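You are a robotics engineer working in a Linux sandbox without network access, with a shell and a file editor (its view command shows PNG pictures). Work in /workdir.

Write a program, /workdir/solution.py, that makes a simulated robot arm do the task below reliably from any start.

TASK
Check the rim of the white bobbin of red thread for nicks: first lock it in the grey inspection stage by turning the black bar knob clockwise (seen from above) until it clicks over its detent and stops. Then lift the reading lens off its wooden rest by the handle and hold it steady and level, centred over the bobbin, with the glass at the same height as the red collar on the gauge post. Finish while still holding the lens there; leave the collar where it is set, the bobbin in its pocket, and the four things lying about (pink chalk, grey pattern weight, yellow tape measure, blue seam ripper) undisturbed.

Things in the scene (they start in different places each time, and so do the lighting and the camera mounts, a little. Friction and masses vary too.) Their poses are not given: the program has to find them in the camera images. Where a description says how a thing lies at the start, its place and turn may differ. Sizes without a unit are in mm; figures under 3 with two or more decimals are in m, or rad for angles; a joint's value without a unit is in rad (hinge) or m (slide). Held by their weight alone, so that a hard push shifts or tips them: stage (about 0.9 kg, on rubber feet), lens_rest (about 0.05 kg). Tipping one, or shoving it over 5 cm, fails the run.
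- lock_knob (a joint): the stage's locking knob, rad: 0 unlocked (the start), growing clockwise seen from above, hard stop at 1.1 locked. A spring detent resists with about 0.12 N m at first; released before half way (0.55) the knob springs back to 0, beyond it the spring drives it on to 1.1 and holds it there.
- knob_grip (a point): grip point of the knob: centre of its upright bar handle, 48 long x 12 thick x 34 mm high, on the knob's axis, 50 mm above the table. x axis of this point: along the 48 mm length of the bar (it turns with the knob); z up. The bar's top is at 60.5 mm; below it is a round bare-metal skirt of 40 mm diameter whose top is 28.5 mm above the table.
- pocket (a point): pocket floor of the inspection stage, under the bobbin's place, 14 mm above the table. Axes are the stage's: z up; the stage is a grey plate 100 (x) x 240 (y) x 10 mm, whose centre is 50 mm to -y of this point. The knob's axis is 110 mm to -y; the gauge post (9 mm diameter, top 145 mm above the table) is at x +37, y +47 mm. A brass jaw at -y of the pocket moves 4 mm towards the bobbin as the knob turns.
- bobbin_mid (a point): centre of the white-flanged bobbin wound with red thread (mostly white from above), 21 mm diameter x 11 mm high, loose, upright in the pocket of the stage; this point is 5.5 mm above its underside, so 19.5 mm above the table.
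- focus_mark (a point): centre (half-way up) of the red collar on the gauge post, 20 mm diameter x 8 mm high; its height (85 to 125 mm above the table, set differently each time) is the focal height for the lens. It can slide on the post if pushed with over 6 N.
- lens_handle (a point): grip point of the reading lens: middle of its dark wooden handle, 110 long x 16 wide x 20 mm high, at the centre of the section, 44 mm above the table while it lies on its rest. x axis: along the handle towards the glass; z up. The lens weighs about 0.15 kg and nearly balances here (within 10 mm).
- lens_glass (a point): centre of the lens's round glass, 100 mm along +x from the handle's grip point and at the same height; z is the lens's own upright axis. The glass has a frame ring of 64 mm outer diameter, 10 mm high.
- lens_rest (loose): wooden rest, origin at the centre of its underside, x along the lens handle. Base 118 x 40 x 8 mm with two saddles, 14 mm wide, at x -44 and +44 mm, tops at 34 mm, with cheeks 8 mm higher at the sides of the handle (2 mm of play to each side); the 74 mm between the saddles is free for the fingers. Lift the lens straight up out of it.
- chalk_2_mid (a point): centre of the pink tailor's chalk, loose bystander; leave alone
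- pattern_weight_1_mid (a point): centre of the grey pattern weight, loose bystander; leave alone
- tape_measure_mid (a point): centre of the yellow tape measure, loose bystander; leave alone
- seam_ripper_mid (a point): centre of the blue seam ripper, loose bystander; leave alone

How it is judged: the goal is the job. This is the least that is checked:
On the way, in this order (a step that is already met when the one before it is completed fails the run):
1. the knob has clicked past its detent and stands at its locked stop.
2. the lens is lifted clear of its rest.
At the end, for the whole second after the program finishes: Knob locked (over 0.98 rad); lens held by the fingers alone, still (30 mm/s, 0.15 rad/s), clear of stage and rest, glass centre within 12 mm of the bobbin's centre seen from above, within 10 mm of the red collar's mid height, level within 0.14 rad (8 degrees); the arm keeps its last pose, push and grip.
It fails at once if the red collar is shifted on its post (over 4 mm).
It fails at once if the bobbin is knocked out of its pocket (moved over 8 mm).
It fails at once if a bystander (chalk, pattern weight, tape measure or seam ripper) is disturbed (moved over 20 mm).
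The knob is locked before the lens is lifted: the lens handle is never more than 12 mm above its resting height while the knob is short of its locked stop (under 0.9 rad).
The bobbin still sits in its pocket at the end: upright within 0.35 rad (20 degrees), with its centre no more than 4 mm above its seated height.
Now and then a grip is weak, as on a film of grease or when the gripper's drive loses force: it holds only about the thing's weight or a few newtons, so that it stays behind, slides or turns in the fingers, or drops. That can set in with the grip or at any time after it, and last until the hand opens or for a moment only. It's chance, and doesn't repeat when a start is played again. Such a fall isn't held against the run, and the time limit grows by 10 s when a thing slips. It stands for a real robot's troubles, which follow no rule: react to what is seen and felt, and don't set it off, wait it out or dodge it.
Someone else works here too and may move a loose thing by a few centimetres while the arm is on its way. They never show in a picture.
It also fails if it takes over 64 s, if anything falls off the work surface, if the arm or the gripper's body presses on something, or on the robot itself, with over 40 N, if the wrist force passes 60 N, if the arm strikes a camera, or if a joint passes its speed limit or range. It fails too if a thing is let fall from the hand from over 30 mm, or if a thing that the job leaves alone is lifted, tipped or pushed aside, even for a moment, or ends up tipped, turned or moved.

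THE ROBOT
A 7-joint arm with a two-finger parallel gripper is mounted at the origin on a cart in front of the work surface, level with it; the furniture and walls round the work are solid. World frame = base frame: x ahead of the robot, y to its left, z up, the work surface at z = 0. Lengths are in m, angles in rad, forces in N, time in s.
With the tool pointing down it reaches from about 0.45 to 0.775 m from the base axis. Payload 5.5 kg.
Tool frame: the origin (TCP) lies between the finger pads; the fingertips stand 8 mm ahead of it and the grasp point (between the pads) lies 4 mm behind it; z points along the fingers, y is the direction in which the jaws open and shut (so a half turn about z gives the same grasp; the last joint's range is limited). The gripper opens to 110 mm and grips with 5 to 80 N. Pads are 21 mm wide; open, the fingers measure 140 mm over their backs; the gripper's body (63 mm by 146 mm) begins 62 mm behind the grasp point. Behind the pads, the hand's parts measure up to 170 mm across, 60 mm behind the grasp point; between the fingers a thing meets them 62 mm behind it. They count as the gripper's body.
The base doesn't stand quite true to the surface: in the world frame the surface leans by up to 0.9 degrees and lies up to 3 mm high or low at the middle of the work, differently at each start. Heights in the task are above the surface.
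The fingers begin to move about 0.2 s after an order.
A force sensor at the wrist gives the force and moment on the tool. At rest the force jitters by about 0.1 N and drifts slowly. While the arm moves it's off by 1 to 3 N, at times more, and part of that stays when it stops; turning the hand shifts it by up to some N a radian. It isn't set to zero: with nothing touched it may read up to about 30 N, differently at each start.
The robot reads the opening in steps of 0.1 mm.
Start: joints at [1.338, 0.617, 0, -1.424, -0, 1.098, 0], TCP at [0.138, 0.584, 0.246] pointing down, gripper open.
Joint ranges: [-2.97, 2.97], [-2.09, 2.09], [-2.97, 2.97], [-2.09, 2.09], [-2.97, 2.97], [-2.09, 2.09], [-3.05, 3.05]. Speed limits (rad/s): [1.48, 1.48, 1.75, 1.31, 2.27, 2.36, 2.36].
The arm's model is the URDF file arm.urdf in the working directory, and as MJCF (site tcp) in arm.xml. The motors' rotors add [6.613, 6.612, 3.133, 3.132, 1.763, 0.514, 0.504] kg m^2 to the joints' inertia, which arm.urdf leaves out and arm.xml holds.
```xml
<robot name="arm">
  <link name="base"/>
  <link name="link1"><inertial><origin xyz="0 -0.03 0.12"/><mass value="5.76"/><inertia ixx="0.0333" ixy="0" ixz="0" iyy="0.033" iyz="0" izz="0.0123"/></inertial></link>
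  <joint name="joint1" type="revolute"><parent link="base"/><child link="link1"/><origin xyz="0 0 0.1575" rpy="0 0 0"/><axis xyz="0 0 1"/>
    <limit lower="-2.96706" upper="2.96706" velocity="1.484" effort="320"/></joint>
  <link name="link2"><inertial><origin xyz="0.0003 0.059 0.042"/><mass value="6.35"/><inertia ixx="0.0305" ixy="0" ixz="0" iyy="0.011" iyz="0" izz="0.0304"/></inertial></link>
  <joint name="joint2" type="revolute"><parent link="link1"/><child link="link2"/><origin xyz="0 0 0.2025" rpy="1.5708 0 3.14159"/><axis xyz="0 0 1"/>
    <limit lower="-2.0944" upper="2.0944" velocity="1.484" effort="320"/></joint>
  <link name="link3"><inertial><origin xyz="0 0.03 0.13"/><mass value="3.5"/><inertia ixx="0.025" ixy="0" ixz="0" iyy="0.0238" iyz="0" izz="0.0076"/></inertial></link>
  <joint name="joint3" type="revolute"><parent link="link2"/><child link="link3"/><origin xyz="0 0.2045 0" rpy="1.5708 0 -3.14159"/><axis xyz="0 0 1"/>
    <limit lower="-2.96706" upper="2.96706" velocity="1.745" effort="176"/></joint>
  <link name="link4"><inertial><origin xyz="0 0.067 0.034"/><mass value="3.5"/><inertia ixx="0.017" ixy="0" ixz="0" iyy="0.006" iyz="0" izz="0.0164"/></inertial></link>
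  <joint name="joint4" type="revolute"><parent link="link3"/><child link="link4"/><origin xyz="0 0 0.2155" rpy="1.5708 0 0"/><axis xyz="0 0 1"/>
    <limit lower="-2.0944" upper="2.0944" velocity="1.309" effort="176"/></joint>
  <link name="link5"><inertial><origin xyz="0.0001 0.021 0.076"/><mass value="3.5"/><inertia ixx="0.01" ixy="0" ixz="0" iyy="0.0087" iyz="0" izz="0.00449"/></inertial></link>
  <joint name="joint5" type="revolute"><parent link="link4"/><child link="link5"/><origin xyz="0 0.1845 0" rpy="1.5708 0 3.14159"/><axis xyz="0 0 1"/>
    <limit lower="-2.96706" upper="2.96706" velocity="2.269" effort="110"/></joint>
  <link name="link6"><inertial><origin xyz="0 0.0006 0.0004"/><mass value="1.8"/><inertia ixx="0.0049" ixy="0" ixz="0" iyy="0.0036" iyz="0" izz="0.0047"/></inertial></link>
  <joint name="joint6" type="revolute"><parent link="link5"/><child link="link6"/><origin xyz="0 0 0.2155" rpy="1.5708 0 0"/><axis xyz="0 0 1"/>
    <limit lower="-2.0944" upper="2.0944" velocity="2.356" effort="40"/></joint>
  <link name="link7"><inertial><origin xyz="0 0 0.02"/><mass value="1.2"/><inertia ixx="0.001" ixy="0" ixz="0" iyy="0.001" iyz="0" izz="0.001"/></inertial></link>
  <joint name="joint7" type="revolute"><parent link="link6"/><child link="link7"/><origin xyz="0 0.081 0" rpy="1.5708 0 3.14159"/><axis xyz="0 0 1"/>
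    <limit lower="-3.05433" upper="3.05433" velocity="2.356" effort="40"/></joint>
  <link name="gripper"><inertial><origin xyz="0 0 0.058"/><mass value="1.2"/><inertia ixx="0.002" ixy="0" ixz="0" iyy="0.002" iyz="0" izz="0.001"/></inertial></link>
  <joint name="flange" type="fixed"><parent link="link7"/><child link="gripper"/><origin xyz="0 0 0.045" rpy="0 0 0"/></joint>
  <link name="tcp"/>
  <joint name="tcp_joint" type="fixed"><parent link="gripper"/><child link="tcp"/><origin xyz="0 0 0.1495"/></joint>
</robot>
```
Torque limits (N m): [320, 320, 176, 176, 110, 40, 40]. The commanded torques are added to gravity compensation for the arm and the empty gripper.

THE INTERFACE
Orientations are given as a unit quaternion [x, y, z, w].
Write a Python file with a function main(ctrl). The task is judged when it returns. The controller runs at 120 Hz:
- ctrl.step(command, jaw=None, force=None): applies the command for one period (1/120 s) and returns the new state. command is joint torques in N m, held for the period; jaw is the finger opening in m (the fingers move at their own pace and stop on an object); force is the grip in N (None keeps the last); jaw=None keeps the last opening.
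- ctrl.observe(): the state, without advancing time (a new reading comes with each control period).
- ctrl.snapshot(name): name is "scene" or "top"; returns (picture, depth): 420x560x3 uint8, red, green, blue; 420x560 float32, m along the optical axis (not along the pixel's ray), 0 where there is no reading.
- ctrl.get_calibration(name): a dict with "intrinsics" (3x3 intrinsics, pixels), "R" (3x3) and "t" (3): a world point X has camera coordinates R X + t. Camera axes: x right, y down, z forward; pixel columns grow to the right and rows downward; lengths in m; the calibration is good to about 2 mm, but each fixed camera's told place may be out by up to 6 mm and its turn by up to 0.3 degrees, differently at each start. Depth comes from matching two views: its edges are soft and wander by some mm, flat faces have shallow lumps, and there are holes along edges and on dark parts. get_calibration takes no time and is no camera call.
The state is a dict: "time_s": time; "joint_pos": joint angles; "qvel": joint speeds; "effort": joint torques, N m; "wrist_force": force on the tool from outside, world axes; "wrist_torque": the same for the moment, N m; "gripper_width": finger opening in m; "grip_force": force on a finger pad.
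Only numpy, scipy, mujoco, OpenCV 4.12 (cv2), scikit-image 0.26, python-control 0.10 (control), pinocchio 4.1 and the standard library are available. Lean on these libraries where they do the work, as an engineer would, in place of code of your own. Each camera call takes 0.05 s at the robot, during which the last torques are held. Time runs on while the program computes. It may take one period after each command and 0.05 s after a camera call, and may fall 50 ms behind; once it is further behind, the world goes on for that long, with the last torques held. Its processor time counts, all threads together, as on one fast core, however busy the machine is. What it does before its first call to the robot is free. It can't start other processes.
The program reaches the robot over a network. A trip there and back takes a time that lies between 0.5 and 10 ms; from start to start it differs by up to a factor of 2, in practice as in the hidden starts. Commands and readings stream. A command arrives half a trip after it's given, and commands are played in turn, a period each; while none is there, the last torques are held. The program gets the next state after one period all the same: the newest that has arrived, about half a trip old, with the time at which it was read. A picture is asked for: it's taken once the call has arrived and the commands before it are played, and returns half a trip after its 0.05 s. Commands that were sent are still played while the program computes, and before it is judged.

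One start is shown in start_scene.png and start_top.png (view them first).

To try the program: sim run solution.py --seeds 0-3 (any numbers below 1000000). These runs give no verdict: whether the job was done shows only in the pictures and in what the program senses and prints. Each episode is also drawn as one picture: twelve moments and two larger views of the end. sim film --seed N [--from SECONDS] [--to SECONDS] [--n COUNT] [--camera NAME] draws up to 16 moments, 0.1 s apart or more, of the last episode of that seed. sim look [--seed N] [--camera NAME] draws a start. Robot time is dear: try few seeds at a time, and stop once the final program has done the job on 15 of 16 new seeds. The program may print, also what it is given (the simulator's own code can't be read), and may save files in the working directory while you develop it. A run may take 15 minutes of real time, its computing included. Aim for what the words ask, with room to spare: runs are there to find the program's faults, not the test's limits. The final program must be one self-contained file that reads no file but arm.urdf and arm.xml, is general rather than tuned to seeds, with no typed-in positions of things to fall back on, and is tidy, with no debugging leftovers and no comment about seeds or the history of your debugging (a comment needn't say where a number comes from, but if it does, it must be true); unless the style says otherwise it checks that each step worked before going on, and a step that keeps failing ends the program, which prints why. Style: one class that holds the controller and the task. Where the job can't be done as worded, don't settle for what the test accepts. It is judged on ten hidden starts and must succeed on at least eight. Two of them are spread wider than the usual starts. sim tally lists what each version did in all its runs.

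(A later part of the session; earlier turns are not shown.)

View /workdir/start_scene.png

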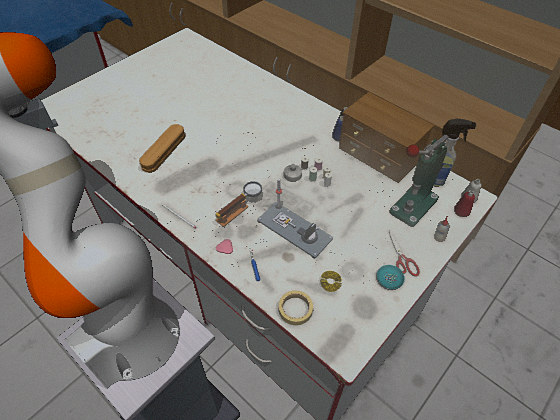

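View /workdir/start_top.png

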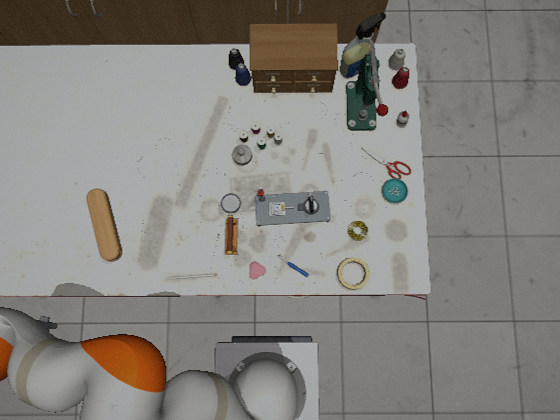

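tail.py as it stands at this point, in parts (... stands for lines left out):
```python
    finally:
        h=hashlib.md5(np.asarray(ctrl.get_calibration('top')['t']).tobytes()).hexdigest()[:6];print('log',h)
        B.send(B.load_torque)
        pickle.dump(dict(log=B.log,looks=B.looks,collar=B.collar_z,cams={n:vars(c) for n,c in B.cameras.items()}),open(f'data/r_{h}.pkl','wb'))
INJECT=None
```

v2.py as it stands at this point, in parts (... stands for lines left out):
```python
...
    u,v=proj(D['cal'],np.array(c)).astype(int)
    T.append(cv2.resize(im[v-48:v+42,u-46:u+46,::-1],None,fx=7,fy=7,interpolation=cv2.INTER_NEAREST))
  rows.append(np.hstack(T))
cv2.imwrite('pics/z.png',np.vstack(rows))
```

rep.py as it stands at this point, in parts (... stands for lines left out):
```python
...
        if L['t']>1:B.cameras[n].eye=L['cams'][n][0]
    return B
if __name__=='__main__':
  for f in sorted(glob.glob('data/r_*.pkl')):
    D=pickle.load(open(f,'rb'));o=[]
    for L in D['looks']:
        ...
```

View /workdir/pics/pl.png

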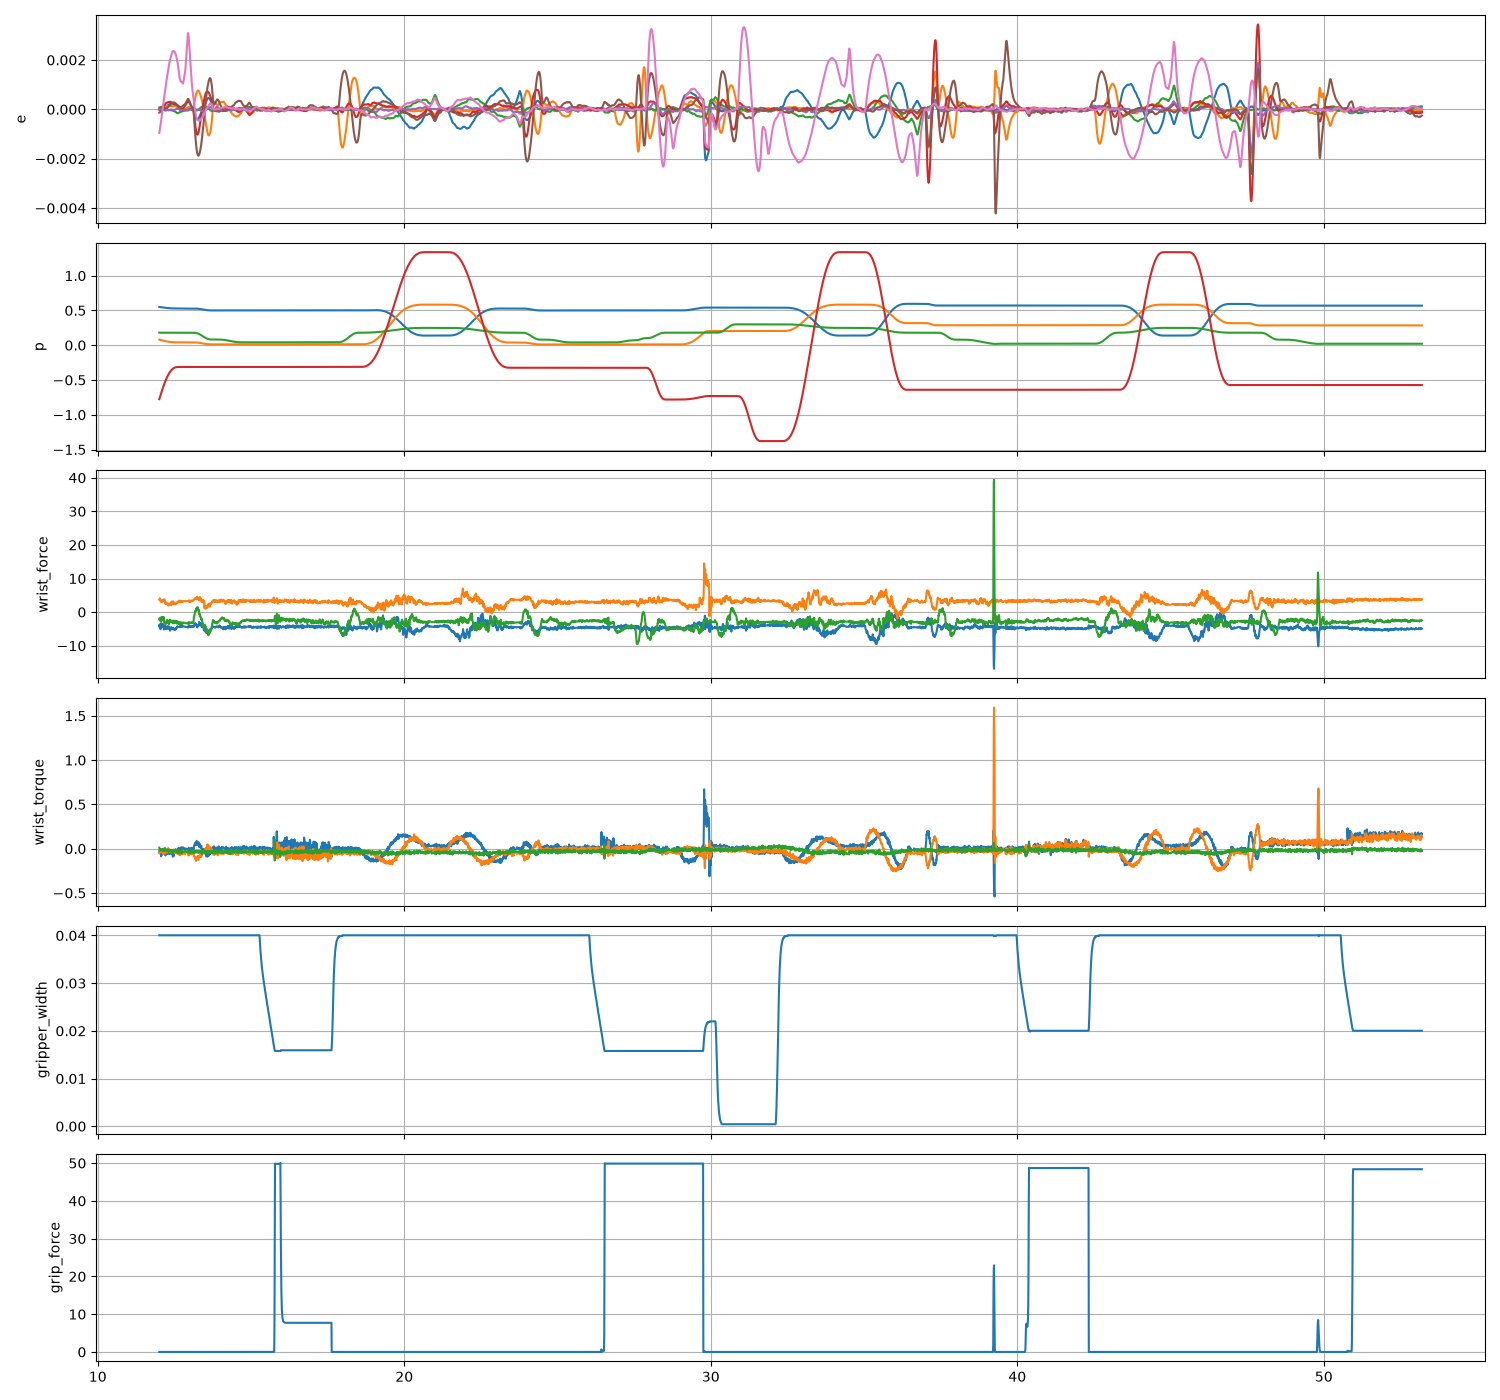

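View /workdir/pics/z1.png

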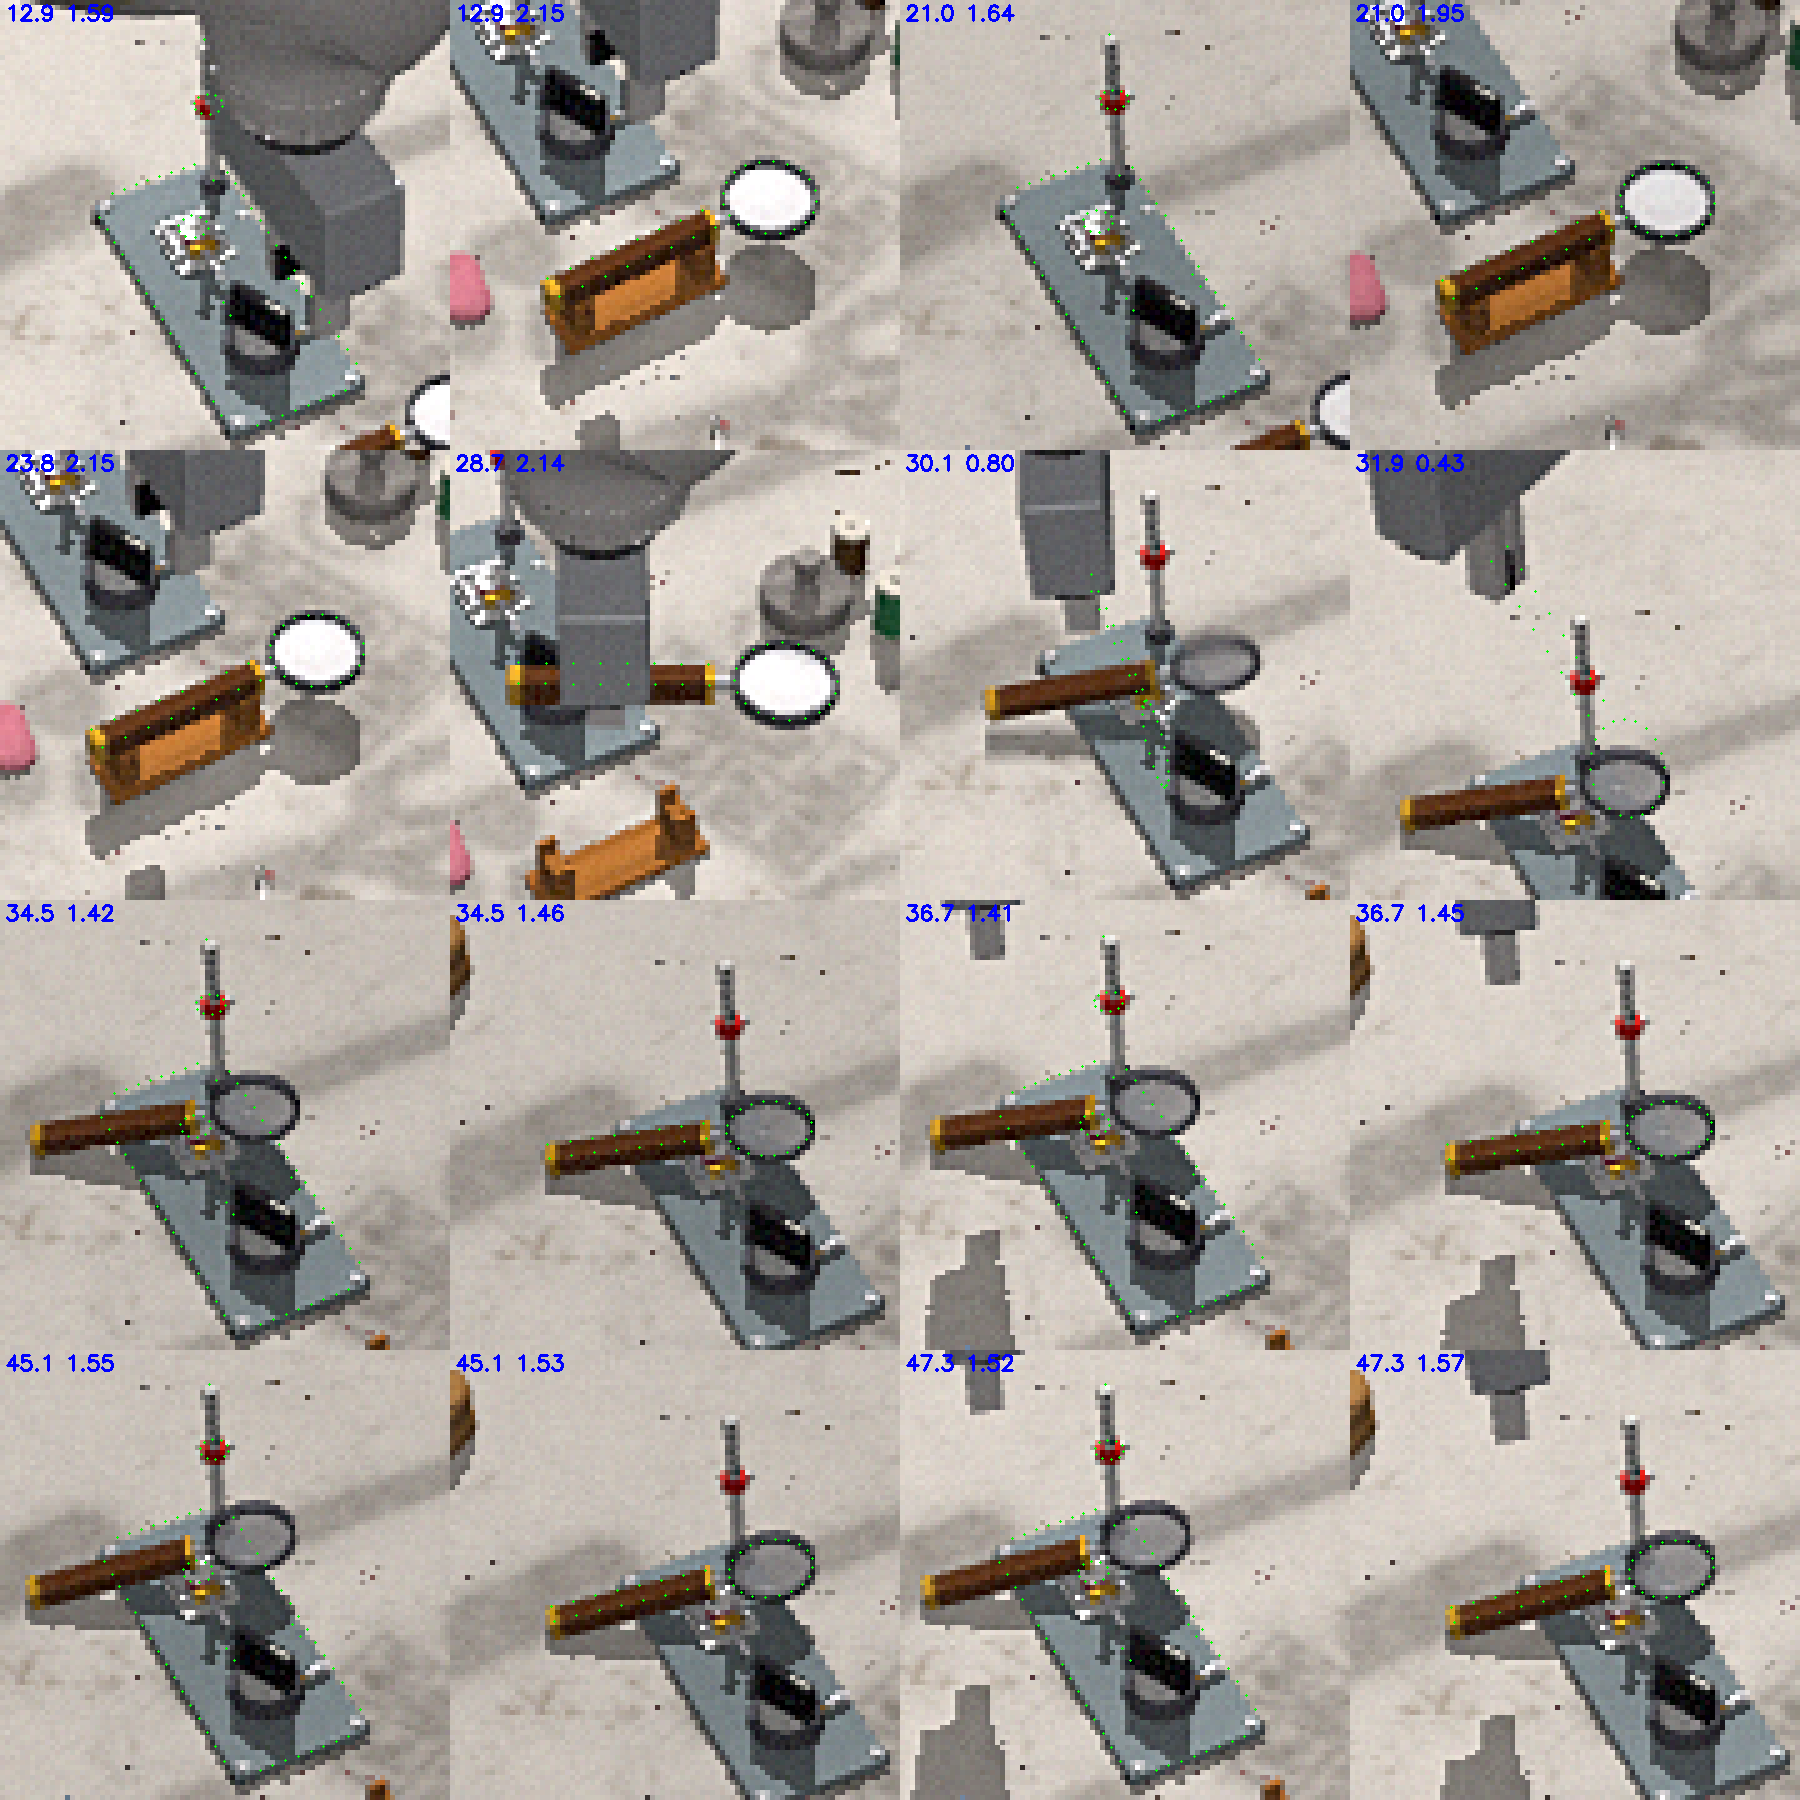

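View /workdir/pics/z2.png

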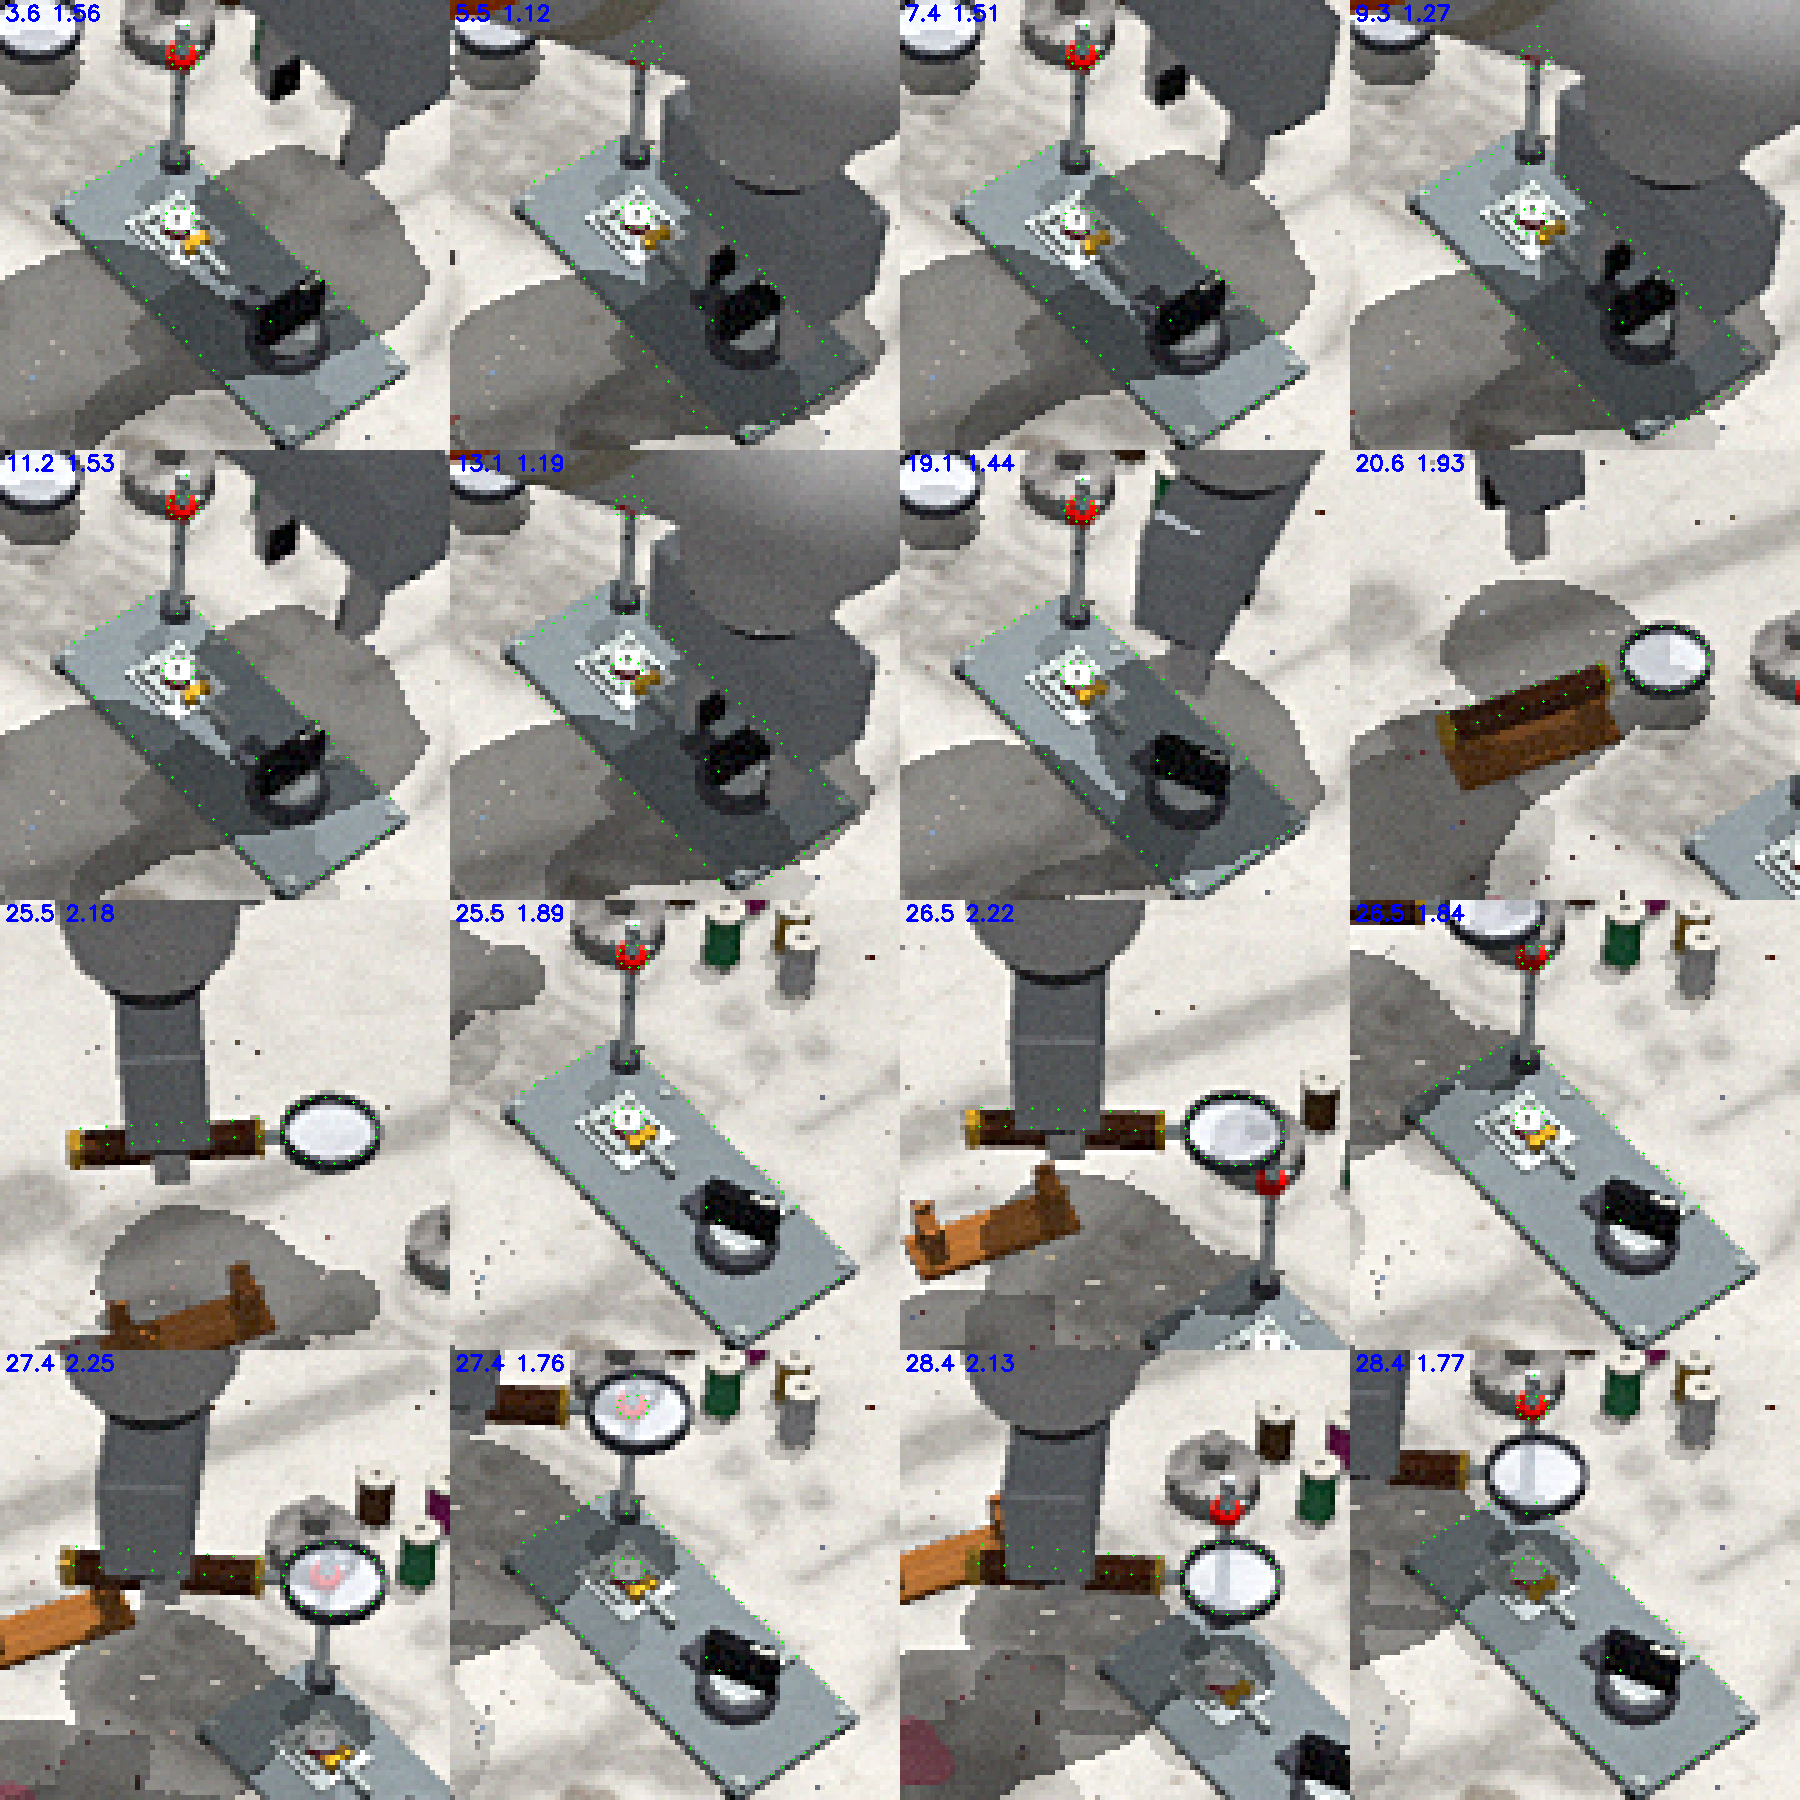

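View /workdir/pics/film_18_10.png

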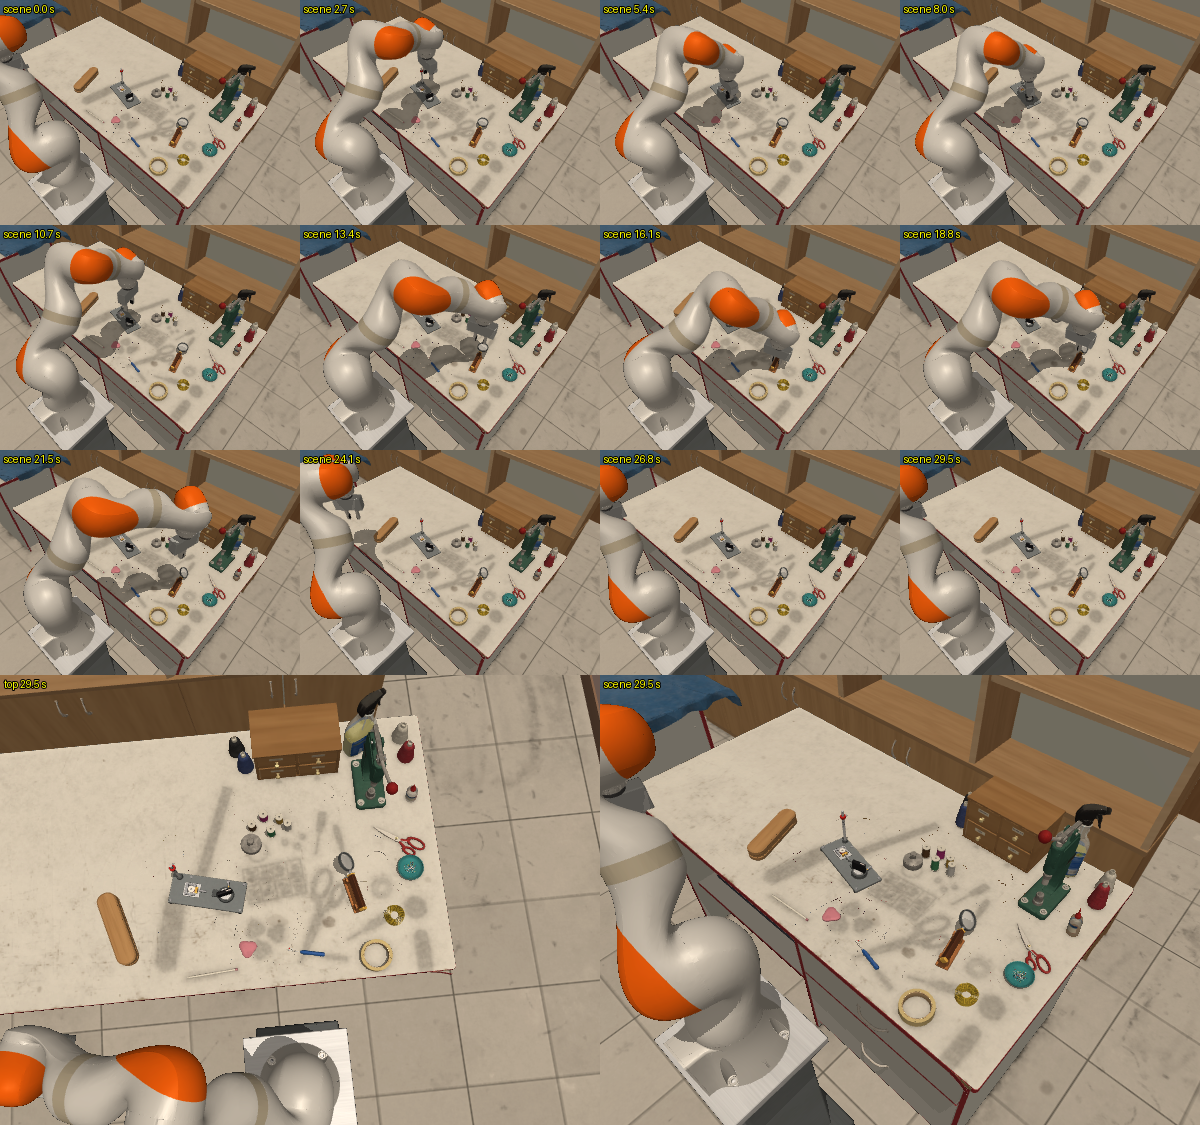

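```bash
cd /workdir; python3 - <<'E'
s=open('solution.py').read()
def rep(a,b):
    global s
    assert a in s,a
    s=s.replace(a,b)
def between(a,b,new):
    global s
    i=s.index(a);j=s.index(b,i);s=s[:i]+new+s[j:]
between("    def search(","    def track_stage",'''    def search(self, score, frames, spread, last=None):
        """Best fit, and its score, from the most promising frame and the last known one."""
        starts = [] if last is None else [last]
        rough = []
        for first in range(0, len(frames), 300):
            rough.extend(score(self.views, frames[first:first + 300], rough=True))
            self.keep_servoing()
        if rough:
            starts.append(frames[np.argmax(rough)])
        if not starts:
            return None, 0.0
        best, _ = max((self.fit(score, start, spread) for start in starts), key=lambda fit: fit[1])
        return self.fit(score, best, spread / 2)

    def locate(self, score, min_score, frames, spread, known):
        """A thing's pose: the known one unless another fits clearly better. None if not seen."""
        last = None if known is None else to_frame(known)
        frame, quality = self.search(score, frames, spread, last)
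        if quality < min_score:
            return None
        if known is not None and self.fit(score, last, spread / 4)[1] > quality - 0.2:
            return known
        return to_pose(frame)

    def find_stage(self):
        """Update the stage's pose from the last look. False if it is not seen."""
        def dark_knob(view):
            return (abs(view.height - KNOB_GRIP_Z) < 0.018) & (view.light < -0.5) & (view.wood < 0.5)

        pose = self.locate(self.stage_score, MIN_STAGE_SCORE, self.candidates(dark_knob, [0]),
                           FLAT_SPREAD, self.stage)
        if pose is not None:
            self.stage = pose
        return pose is not None

''')
between("    def find_lens(","    def find_lens_in_hand",'''    def lens_candidates(self, heights):
        def dark_wood(view):
            return ((view.wood > 0.7) & (view.light < -0.45)
                    & (view.height > heights[0] - 0.008) & (view.height < heights[-1] + 0.022))

        return self.candidates(dark_wood, heights)

    def find_lens(self):
        """Update the lying lens's place and heading from the last look. False if not seen."""
        frames = self.lens_candidates([LENS_REST_Z if self.lens is None else self.lens[2]])
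        pose = self.locate(self.lens_score, MIN_LENS_SCORE, frames, FLAT_SPREAD, self.lens)
        if pose is not None:
            self.lens = pose
        return pose is not None

    def find_fallen_lens(self):
        """As find_lens, for a lens that may lie at any height and tilt."""
        frame, quality = self.search(self.lens_score, self.lens_candidates([0.012, 0.028, 0.046]),
                                     pose_of(0.012, 0.012, 0.016, 0.15, 0.4, 1.4))
        if quality < MIN_LENS_SCORE:
            return False
        self.lens = to_pose(frame)
        for z in (LENS_REST_Z, LENS_TABLE_Z):
            if np.all(abs(self.lens[[2, 4, 5]] - [z, 0, 0]) < [0.006, 0.07, 0.1]):
                self.lens = self.refine(self.lens_score, pose_of(*self.lens[:2], z, self.lens[3]))
        return True

    def refine(self, score, pose, views=None):
        return to_pose(self.fit(score, to_frame(pose), FLAT_SPREAD, views)[0])

''')
between("        frame = self.search(self.held_lens_score","        # A turn in the pads",'''        frame, quality = self.search(self.held_lens_score, frames,
                                     pose_of(x=0.01, z=0.012, pitch=0.14), last)
        if quality < MIN_LENS_SCORE:
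            return None
''')
between("            frame, _ = self.fit(score, to_frame(pose), pose_of(x=0.016","        seen = np","            return complex(*place(self.refine(score, pose, [view]), point)[:2])\n\n")
rep("        self.find_stage(noise=0)\n        self.find_lens(noise=0)\n","        self.stage = self.refine(self.stage_score, self.stage)\n        self.lens = self.refine(self.lens_score, self.lens)\n")
rep("self.find_stage(noise=0.009)","self.find_stage()")
rep("LENS_REST_Z = 0.044\n","LENS_REST_Z = 0.044\nLENS_TABLE_Z = 0.010\n")
rep("MIN_STAGE_SCORE = 1.05","FLAT_SPREAD = np.array([0.016, 0.016, 0, 0.12, 0, 0])  # range of a shape fit on the table\nMIN_STAGE_SCORE = 1.05")
rep("TRIES = 4","TRIES = 5")
rep("KNOB_THICKNESS = 0.012","KNOB_WIDTHS = (0.0095, 0.0145)         # jaw openings with the bar held")
rep("HANDLE_WIDTH = 0.016","HANDLE_WIDTHS = (0.0135, 0.027)        # jaw openings with the handle held, square or askew\nSQUARE_WIDTH = 0.017                   # at most, with the pads flat on the handle's sides")
s=s.replace("KNOB_THICKNESS","KNOB_WIDTHS").replace("HANDLE_WIDTH)","HANDLE_WIDTHS)")
between("    def close_jaws","    def jaws_occupied",'''    def close_jaws(self, widths, start, speed):
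        """Close gently from start, letting the hand centre on the part. True once it is held."""
        self.tare()
        self.jaw = start
        across = to_frame(self.target)[:2, 1]
        held_for = 0.0
        for _ in range(round((start / speed + 1.0) / DT)):
            push = across @ self.contact()[:2]
            if abs(push) < 2.5:
                self.jaw = max(0.0, self.jaw - speed * DT)
            self.give_way(1.5 * push * across, deadband=0.6)
            self.tick()
            held_for = held_for + DT if self.gripping(widths) else 0.0
            if held_for > 0.3:
                self.jaw = 0.0
                return True
        return False

    def take_hold(self, name, widths, start, speed):
        """Close on a part, opening and closing again if the grip is not firm."""
        opening = self.jaw
        for _ in range(2):
            if self.close_jaws(widths, start, speed):
                return
            self.report(f"no firm grip on the {name}; opening again")
            self.jaw = opening
            self.wait(0.45)
        raise Setback(f"the jaws do not close firmly on the {name}")

    def gripping(self, widths):
        return (widths[0] < self.state["gripper_width"] < widths[1]
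                and self.state["grip_force"] > 0.5 * self.grip)

''')
between("        if not self.close_jaws(KNOB","    def turn_knob",'        self.take_hold("knob", KNOB_WIDTHS, start=0.044, speed=0.022)\n\n')
between("        self.move(at_height(grip, max(grip[2] + 0.04","    def carry",'''        self.move(at_height(grip, max(grip[2] + 0.04, 0.08)))
        if self.lens[2] == LENS_REST_Z:
            arrived = self.descend(grip, limit=4.0)
        else:                          # the fingertips may touch what the lens lies on
            arrived = (self.descend(grip + pose_of(z=0.014), limit=4.0)
                       and self.descend(grip, speed=0.025, limit=3.0))
        if not arrived:
            if self.target[2] > grip[2] + 0.01:
                raise Setback("the fingers met something on the way to the handle")
            self.move(at_height(self.target, self.hand()[2] + 0.0015))
        if not self.lens_unmoved():
            raise Setback("the lens has been moved")
        self.take_hold("handle", HANDLE_WIDTHS, start=0.034, speed=0.04)

    def lift_lens(self):
        start = self.target.copy()
        grasp = to_pose(np.linalg.inv(to_frame(self.hand())) @ to_frame(self.lens))
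        if not self.move(start + pose_of(z=0.04), speed=0.09, stop=self.grip_failing):
            if self.jaws_occupied():
                self.descend(start, speed=0.05, limit=4.0)
            raise Setback("the grip failed as the lens was lifted")
        self.grasp = to_frame(pose_of(x=grasp[0], z=grasp[2], pitch=grasp[4],
                                      yaw=np.pi * round(grasp[3] / np.pi)))
        self.report("lens lifted")

''')
rep("def pick_lens","def grip_lens");rep("        self.pick_lens()\n","        self.grip_lens()\n        self.lift_lens()\n")
rep("        if self.carry(self.target + pose_of(z=0.03)):\n","        beside_post = np.linalg.norm(self.target[:2] - place(self.stage, POST)[:2]) < 0.17\n        if self.carry(at_height(self.target, TRAVEL_Z if beside_post else max(self.target[2], 0.085))):\n")
rep('''        grasp = self.find_lens_in_hand()
        if grasp is None and''','''        grasp = self.find_lens_in_hand()
        if self.state["gripper_width"] > SQUARE_WIDTH and not self.grip_failing():
            raise Setback("the handle is held askew")
        if grasp is None and''')
rep("on_rest = abs(self.lens[2] - LENS_REST_Z) < 0.005","on_rest = self.lens[2] == LENS_REST_Z")
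rep("for pose in (at_height(arc[0], self.target[2]), arc[0] + pose_of(z=0.02)):","for pose in (at_height(arc[0], self.target[2]), arc[0] + pose_of(z=0.03)):")
open('solution.py','w').write(s)
E
cat > rep2.py <<'E'
from rep import *
T=[]
for h in sys.argv[1:]:
    D=pickle.load(open(f'data/r_{h}.pkl','rb'));n=0
    for L in D['looks']:
        if L['t']>10 and L['state']['joint_pos'][0]>1.2 and n<2:
            n+=1;B=load(D,L);B.look();t=time.process_time();ok=B.find_fallen_lens();print(h,L['t'],ok,B.lens,[(to_pose(f),round(q,2)) for f,q in B.F[1:2]],time.process_time()-t)
            T+=[draw(L['raw'][c][0],B.cameras[c],place(B.lens,LP)) for c in CAMERAS]
T+=[T[0]*0]*(-len(T)%4)
cv2.imwrite('pics/z.png',np.vstack([np.hstack(T[i:i+4]) for i in range(0,len(T),4)]))
E
cat > rep3.py <<'E'
from rep import *
# with the believed stage pose right, or off by 2 cm: is it kept / corrected?
for f in sorted(glob.glob('data/r_*.pkl')):
    D=pickle.load(open(f,'rb'));o=[]
    for L in D['looks'][1:4]:
        r=''
        for d in([0,0],[.02,0],[0,.02]):
            B=load(D,L);true=B.stage.copy();B.stage=st=true+pose_of(*d);B.look(['scene']);ok=B.find_stage()
            r+=' unseen' if not ok else ' kept' if B.stage is st else f' {np.linalg.norm((B.stage-true)[:2])*1e3:.0f}mm'
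        o.append(r)
    print(f,' |'.join(o))
E
export OMP_NUM_THREADS=1; python3 rep2.py 51c34a 572cff d73a4d; python3 rep3.py
```

View /workdir/pics/z.png

```text
51c34a 25.3 True [ 0.5599 -0.2314  0.0438  0.2099 -0.0236  0.8058] [(array([ 0.5599, -0.2314,  0.0438,  0.2099, -0.0236,  0.8058]), np.float64(1.6))] 0.20779468899999998
51c34a 25.8917 True [ 0.5606 -0.2321  0.0404  0.2174 -0.0456  0.818 ] [(array([ 0.5606, -0.2321,  0.0404,  0.2174, -0.0456,  0.818 ]), np.float64(1.59))] 0.20890411999999992
572cff 20.9833 True [ 0.4991  0.01    0.044  -0.3168  0.      0.    ] [(array([ 0.4997,  0.0106,  0.0415, -0.3243, -0.0255, -0.019 ]), np.float64(1.95))] 0.3037462019999999
572cff 34.5083 True [ 0.5728  0.2878  0.01   -0.6245  0.      0.    ] [(array([ 0.5711,  0.2868,  0.0124, -0.6431, -0.0192, -0.0969]), np.float64(1.46))] 0.325744609
d73a4d 21.2083 True [ 0.4963  0.3023  0.044  -0.3307  0.      0.    ] [(array([ 0.4963,  0.3017,  0.0443, -0.3203,  0.0082, -0.0496]), np.float64(1.83))] 0.30615983599999996
d73a4d 36.45 True [ 0.4973 -0.0815  0.0092 -0.9433 -0.0992  0.003 ] [(array([ 0.4973, -0.0815,  0.0092, -0.9433, -0.0992,  0.003 ]), np.float64(1.89))] 0.29921229999999976
data/r_019646.pkl  kept 1mm 1mm | kept 2mm 2mm | kept 1mm 1mm
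data/r_12a4d8.pkl  kept 1mm 1mm | kept 2mm unseen | kept 23mm 3mm
data/r_148207.pkl  kept 4mm 4mm | kept 3mm 3mm | kept 3mm 3mm
data/r_206ffe.pkl  kept 1mm 1mm | kept 0mm 0mm | kept 4mm 4mm
data/r_4a45e1.pkl  kept 1mm 1mm | kept 4mm 5mm | kept 1mm 1mm
data/r_51c34a.pkl  kept 1mm 1mm | kept 2mm 2mm | kept 1mm 1mm
data/r_572cff.pkl  kept 11mm 11mm | unseen unseen unseen | kept 8mm kept
data/r_72c6fc.pkl  kept 1mm 1mm | kept 9mm 9mm | kept 11mm 11mm
data/r_8d3a33.pkl  kept 0mm 0mm | kept 1mm 1mm | kept 0mm 0mm
data/r_8e4d86.pkl  kept 2mm 2mm | kept 0mm 0mm | kept 2mm 2mm
data/r_91b126.pkl  kept 1mm 1mm | kept 2mm 2mm | kept 2mm 2mm
data/r_d73a4d.pkl  kept 1mm 1mm | kept 0mm 0mm | kept 1mm 1mm
```

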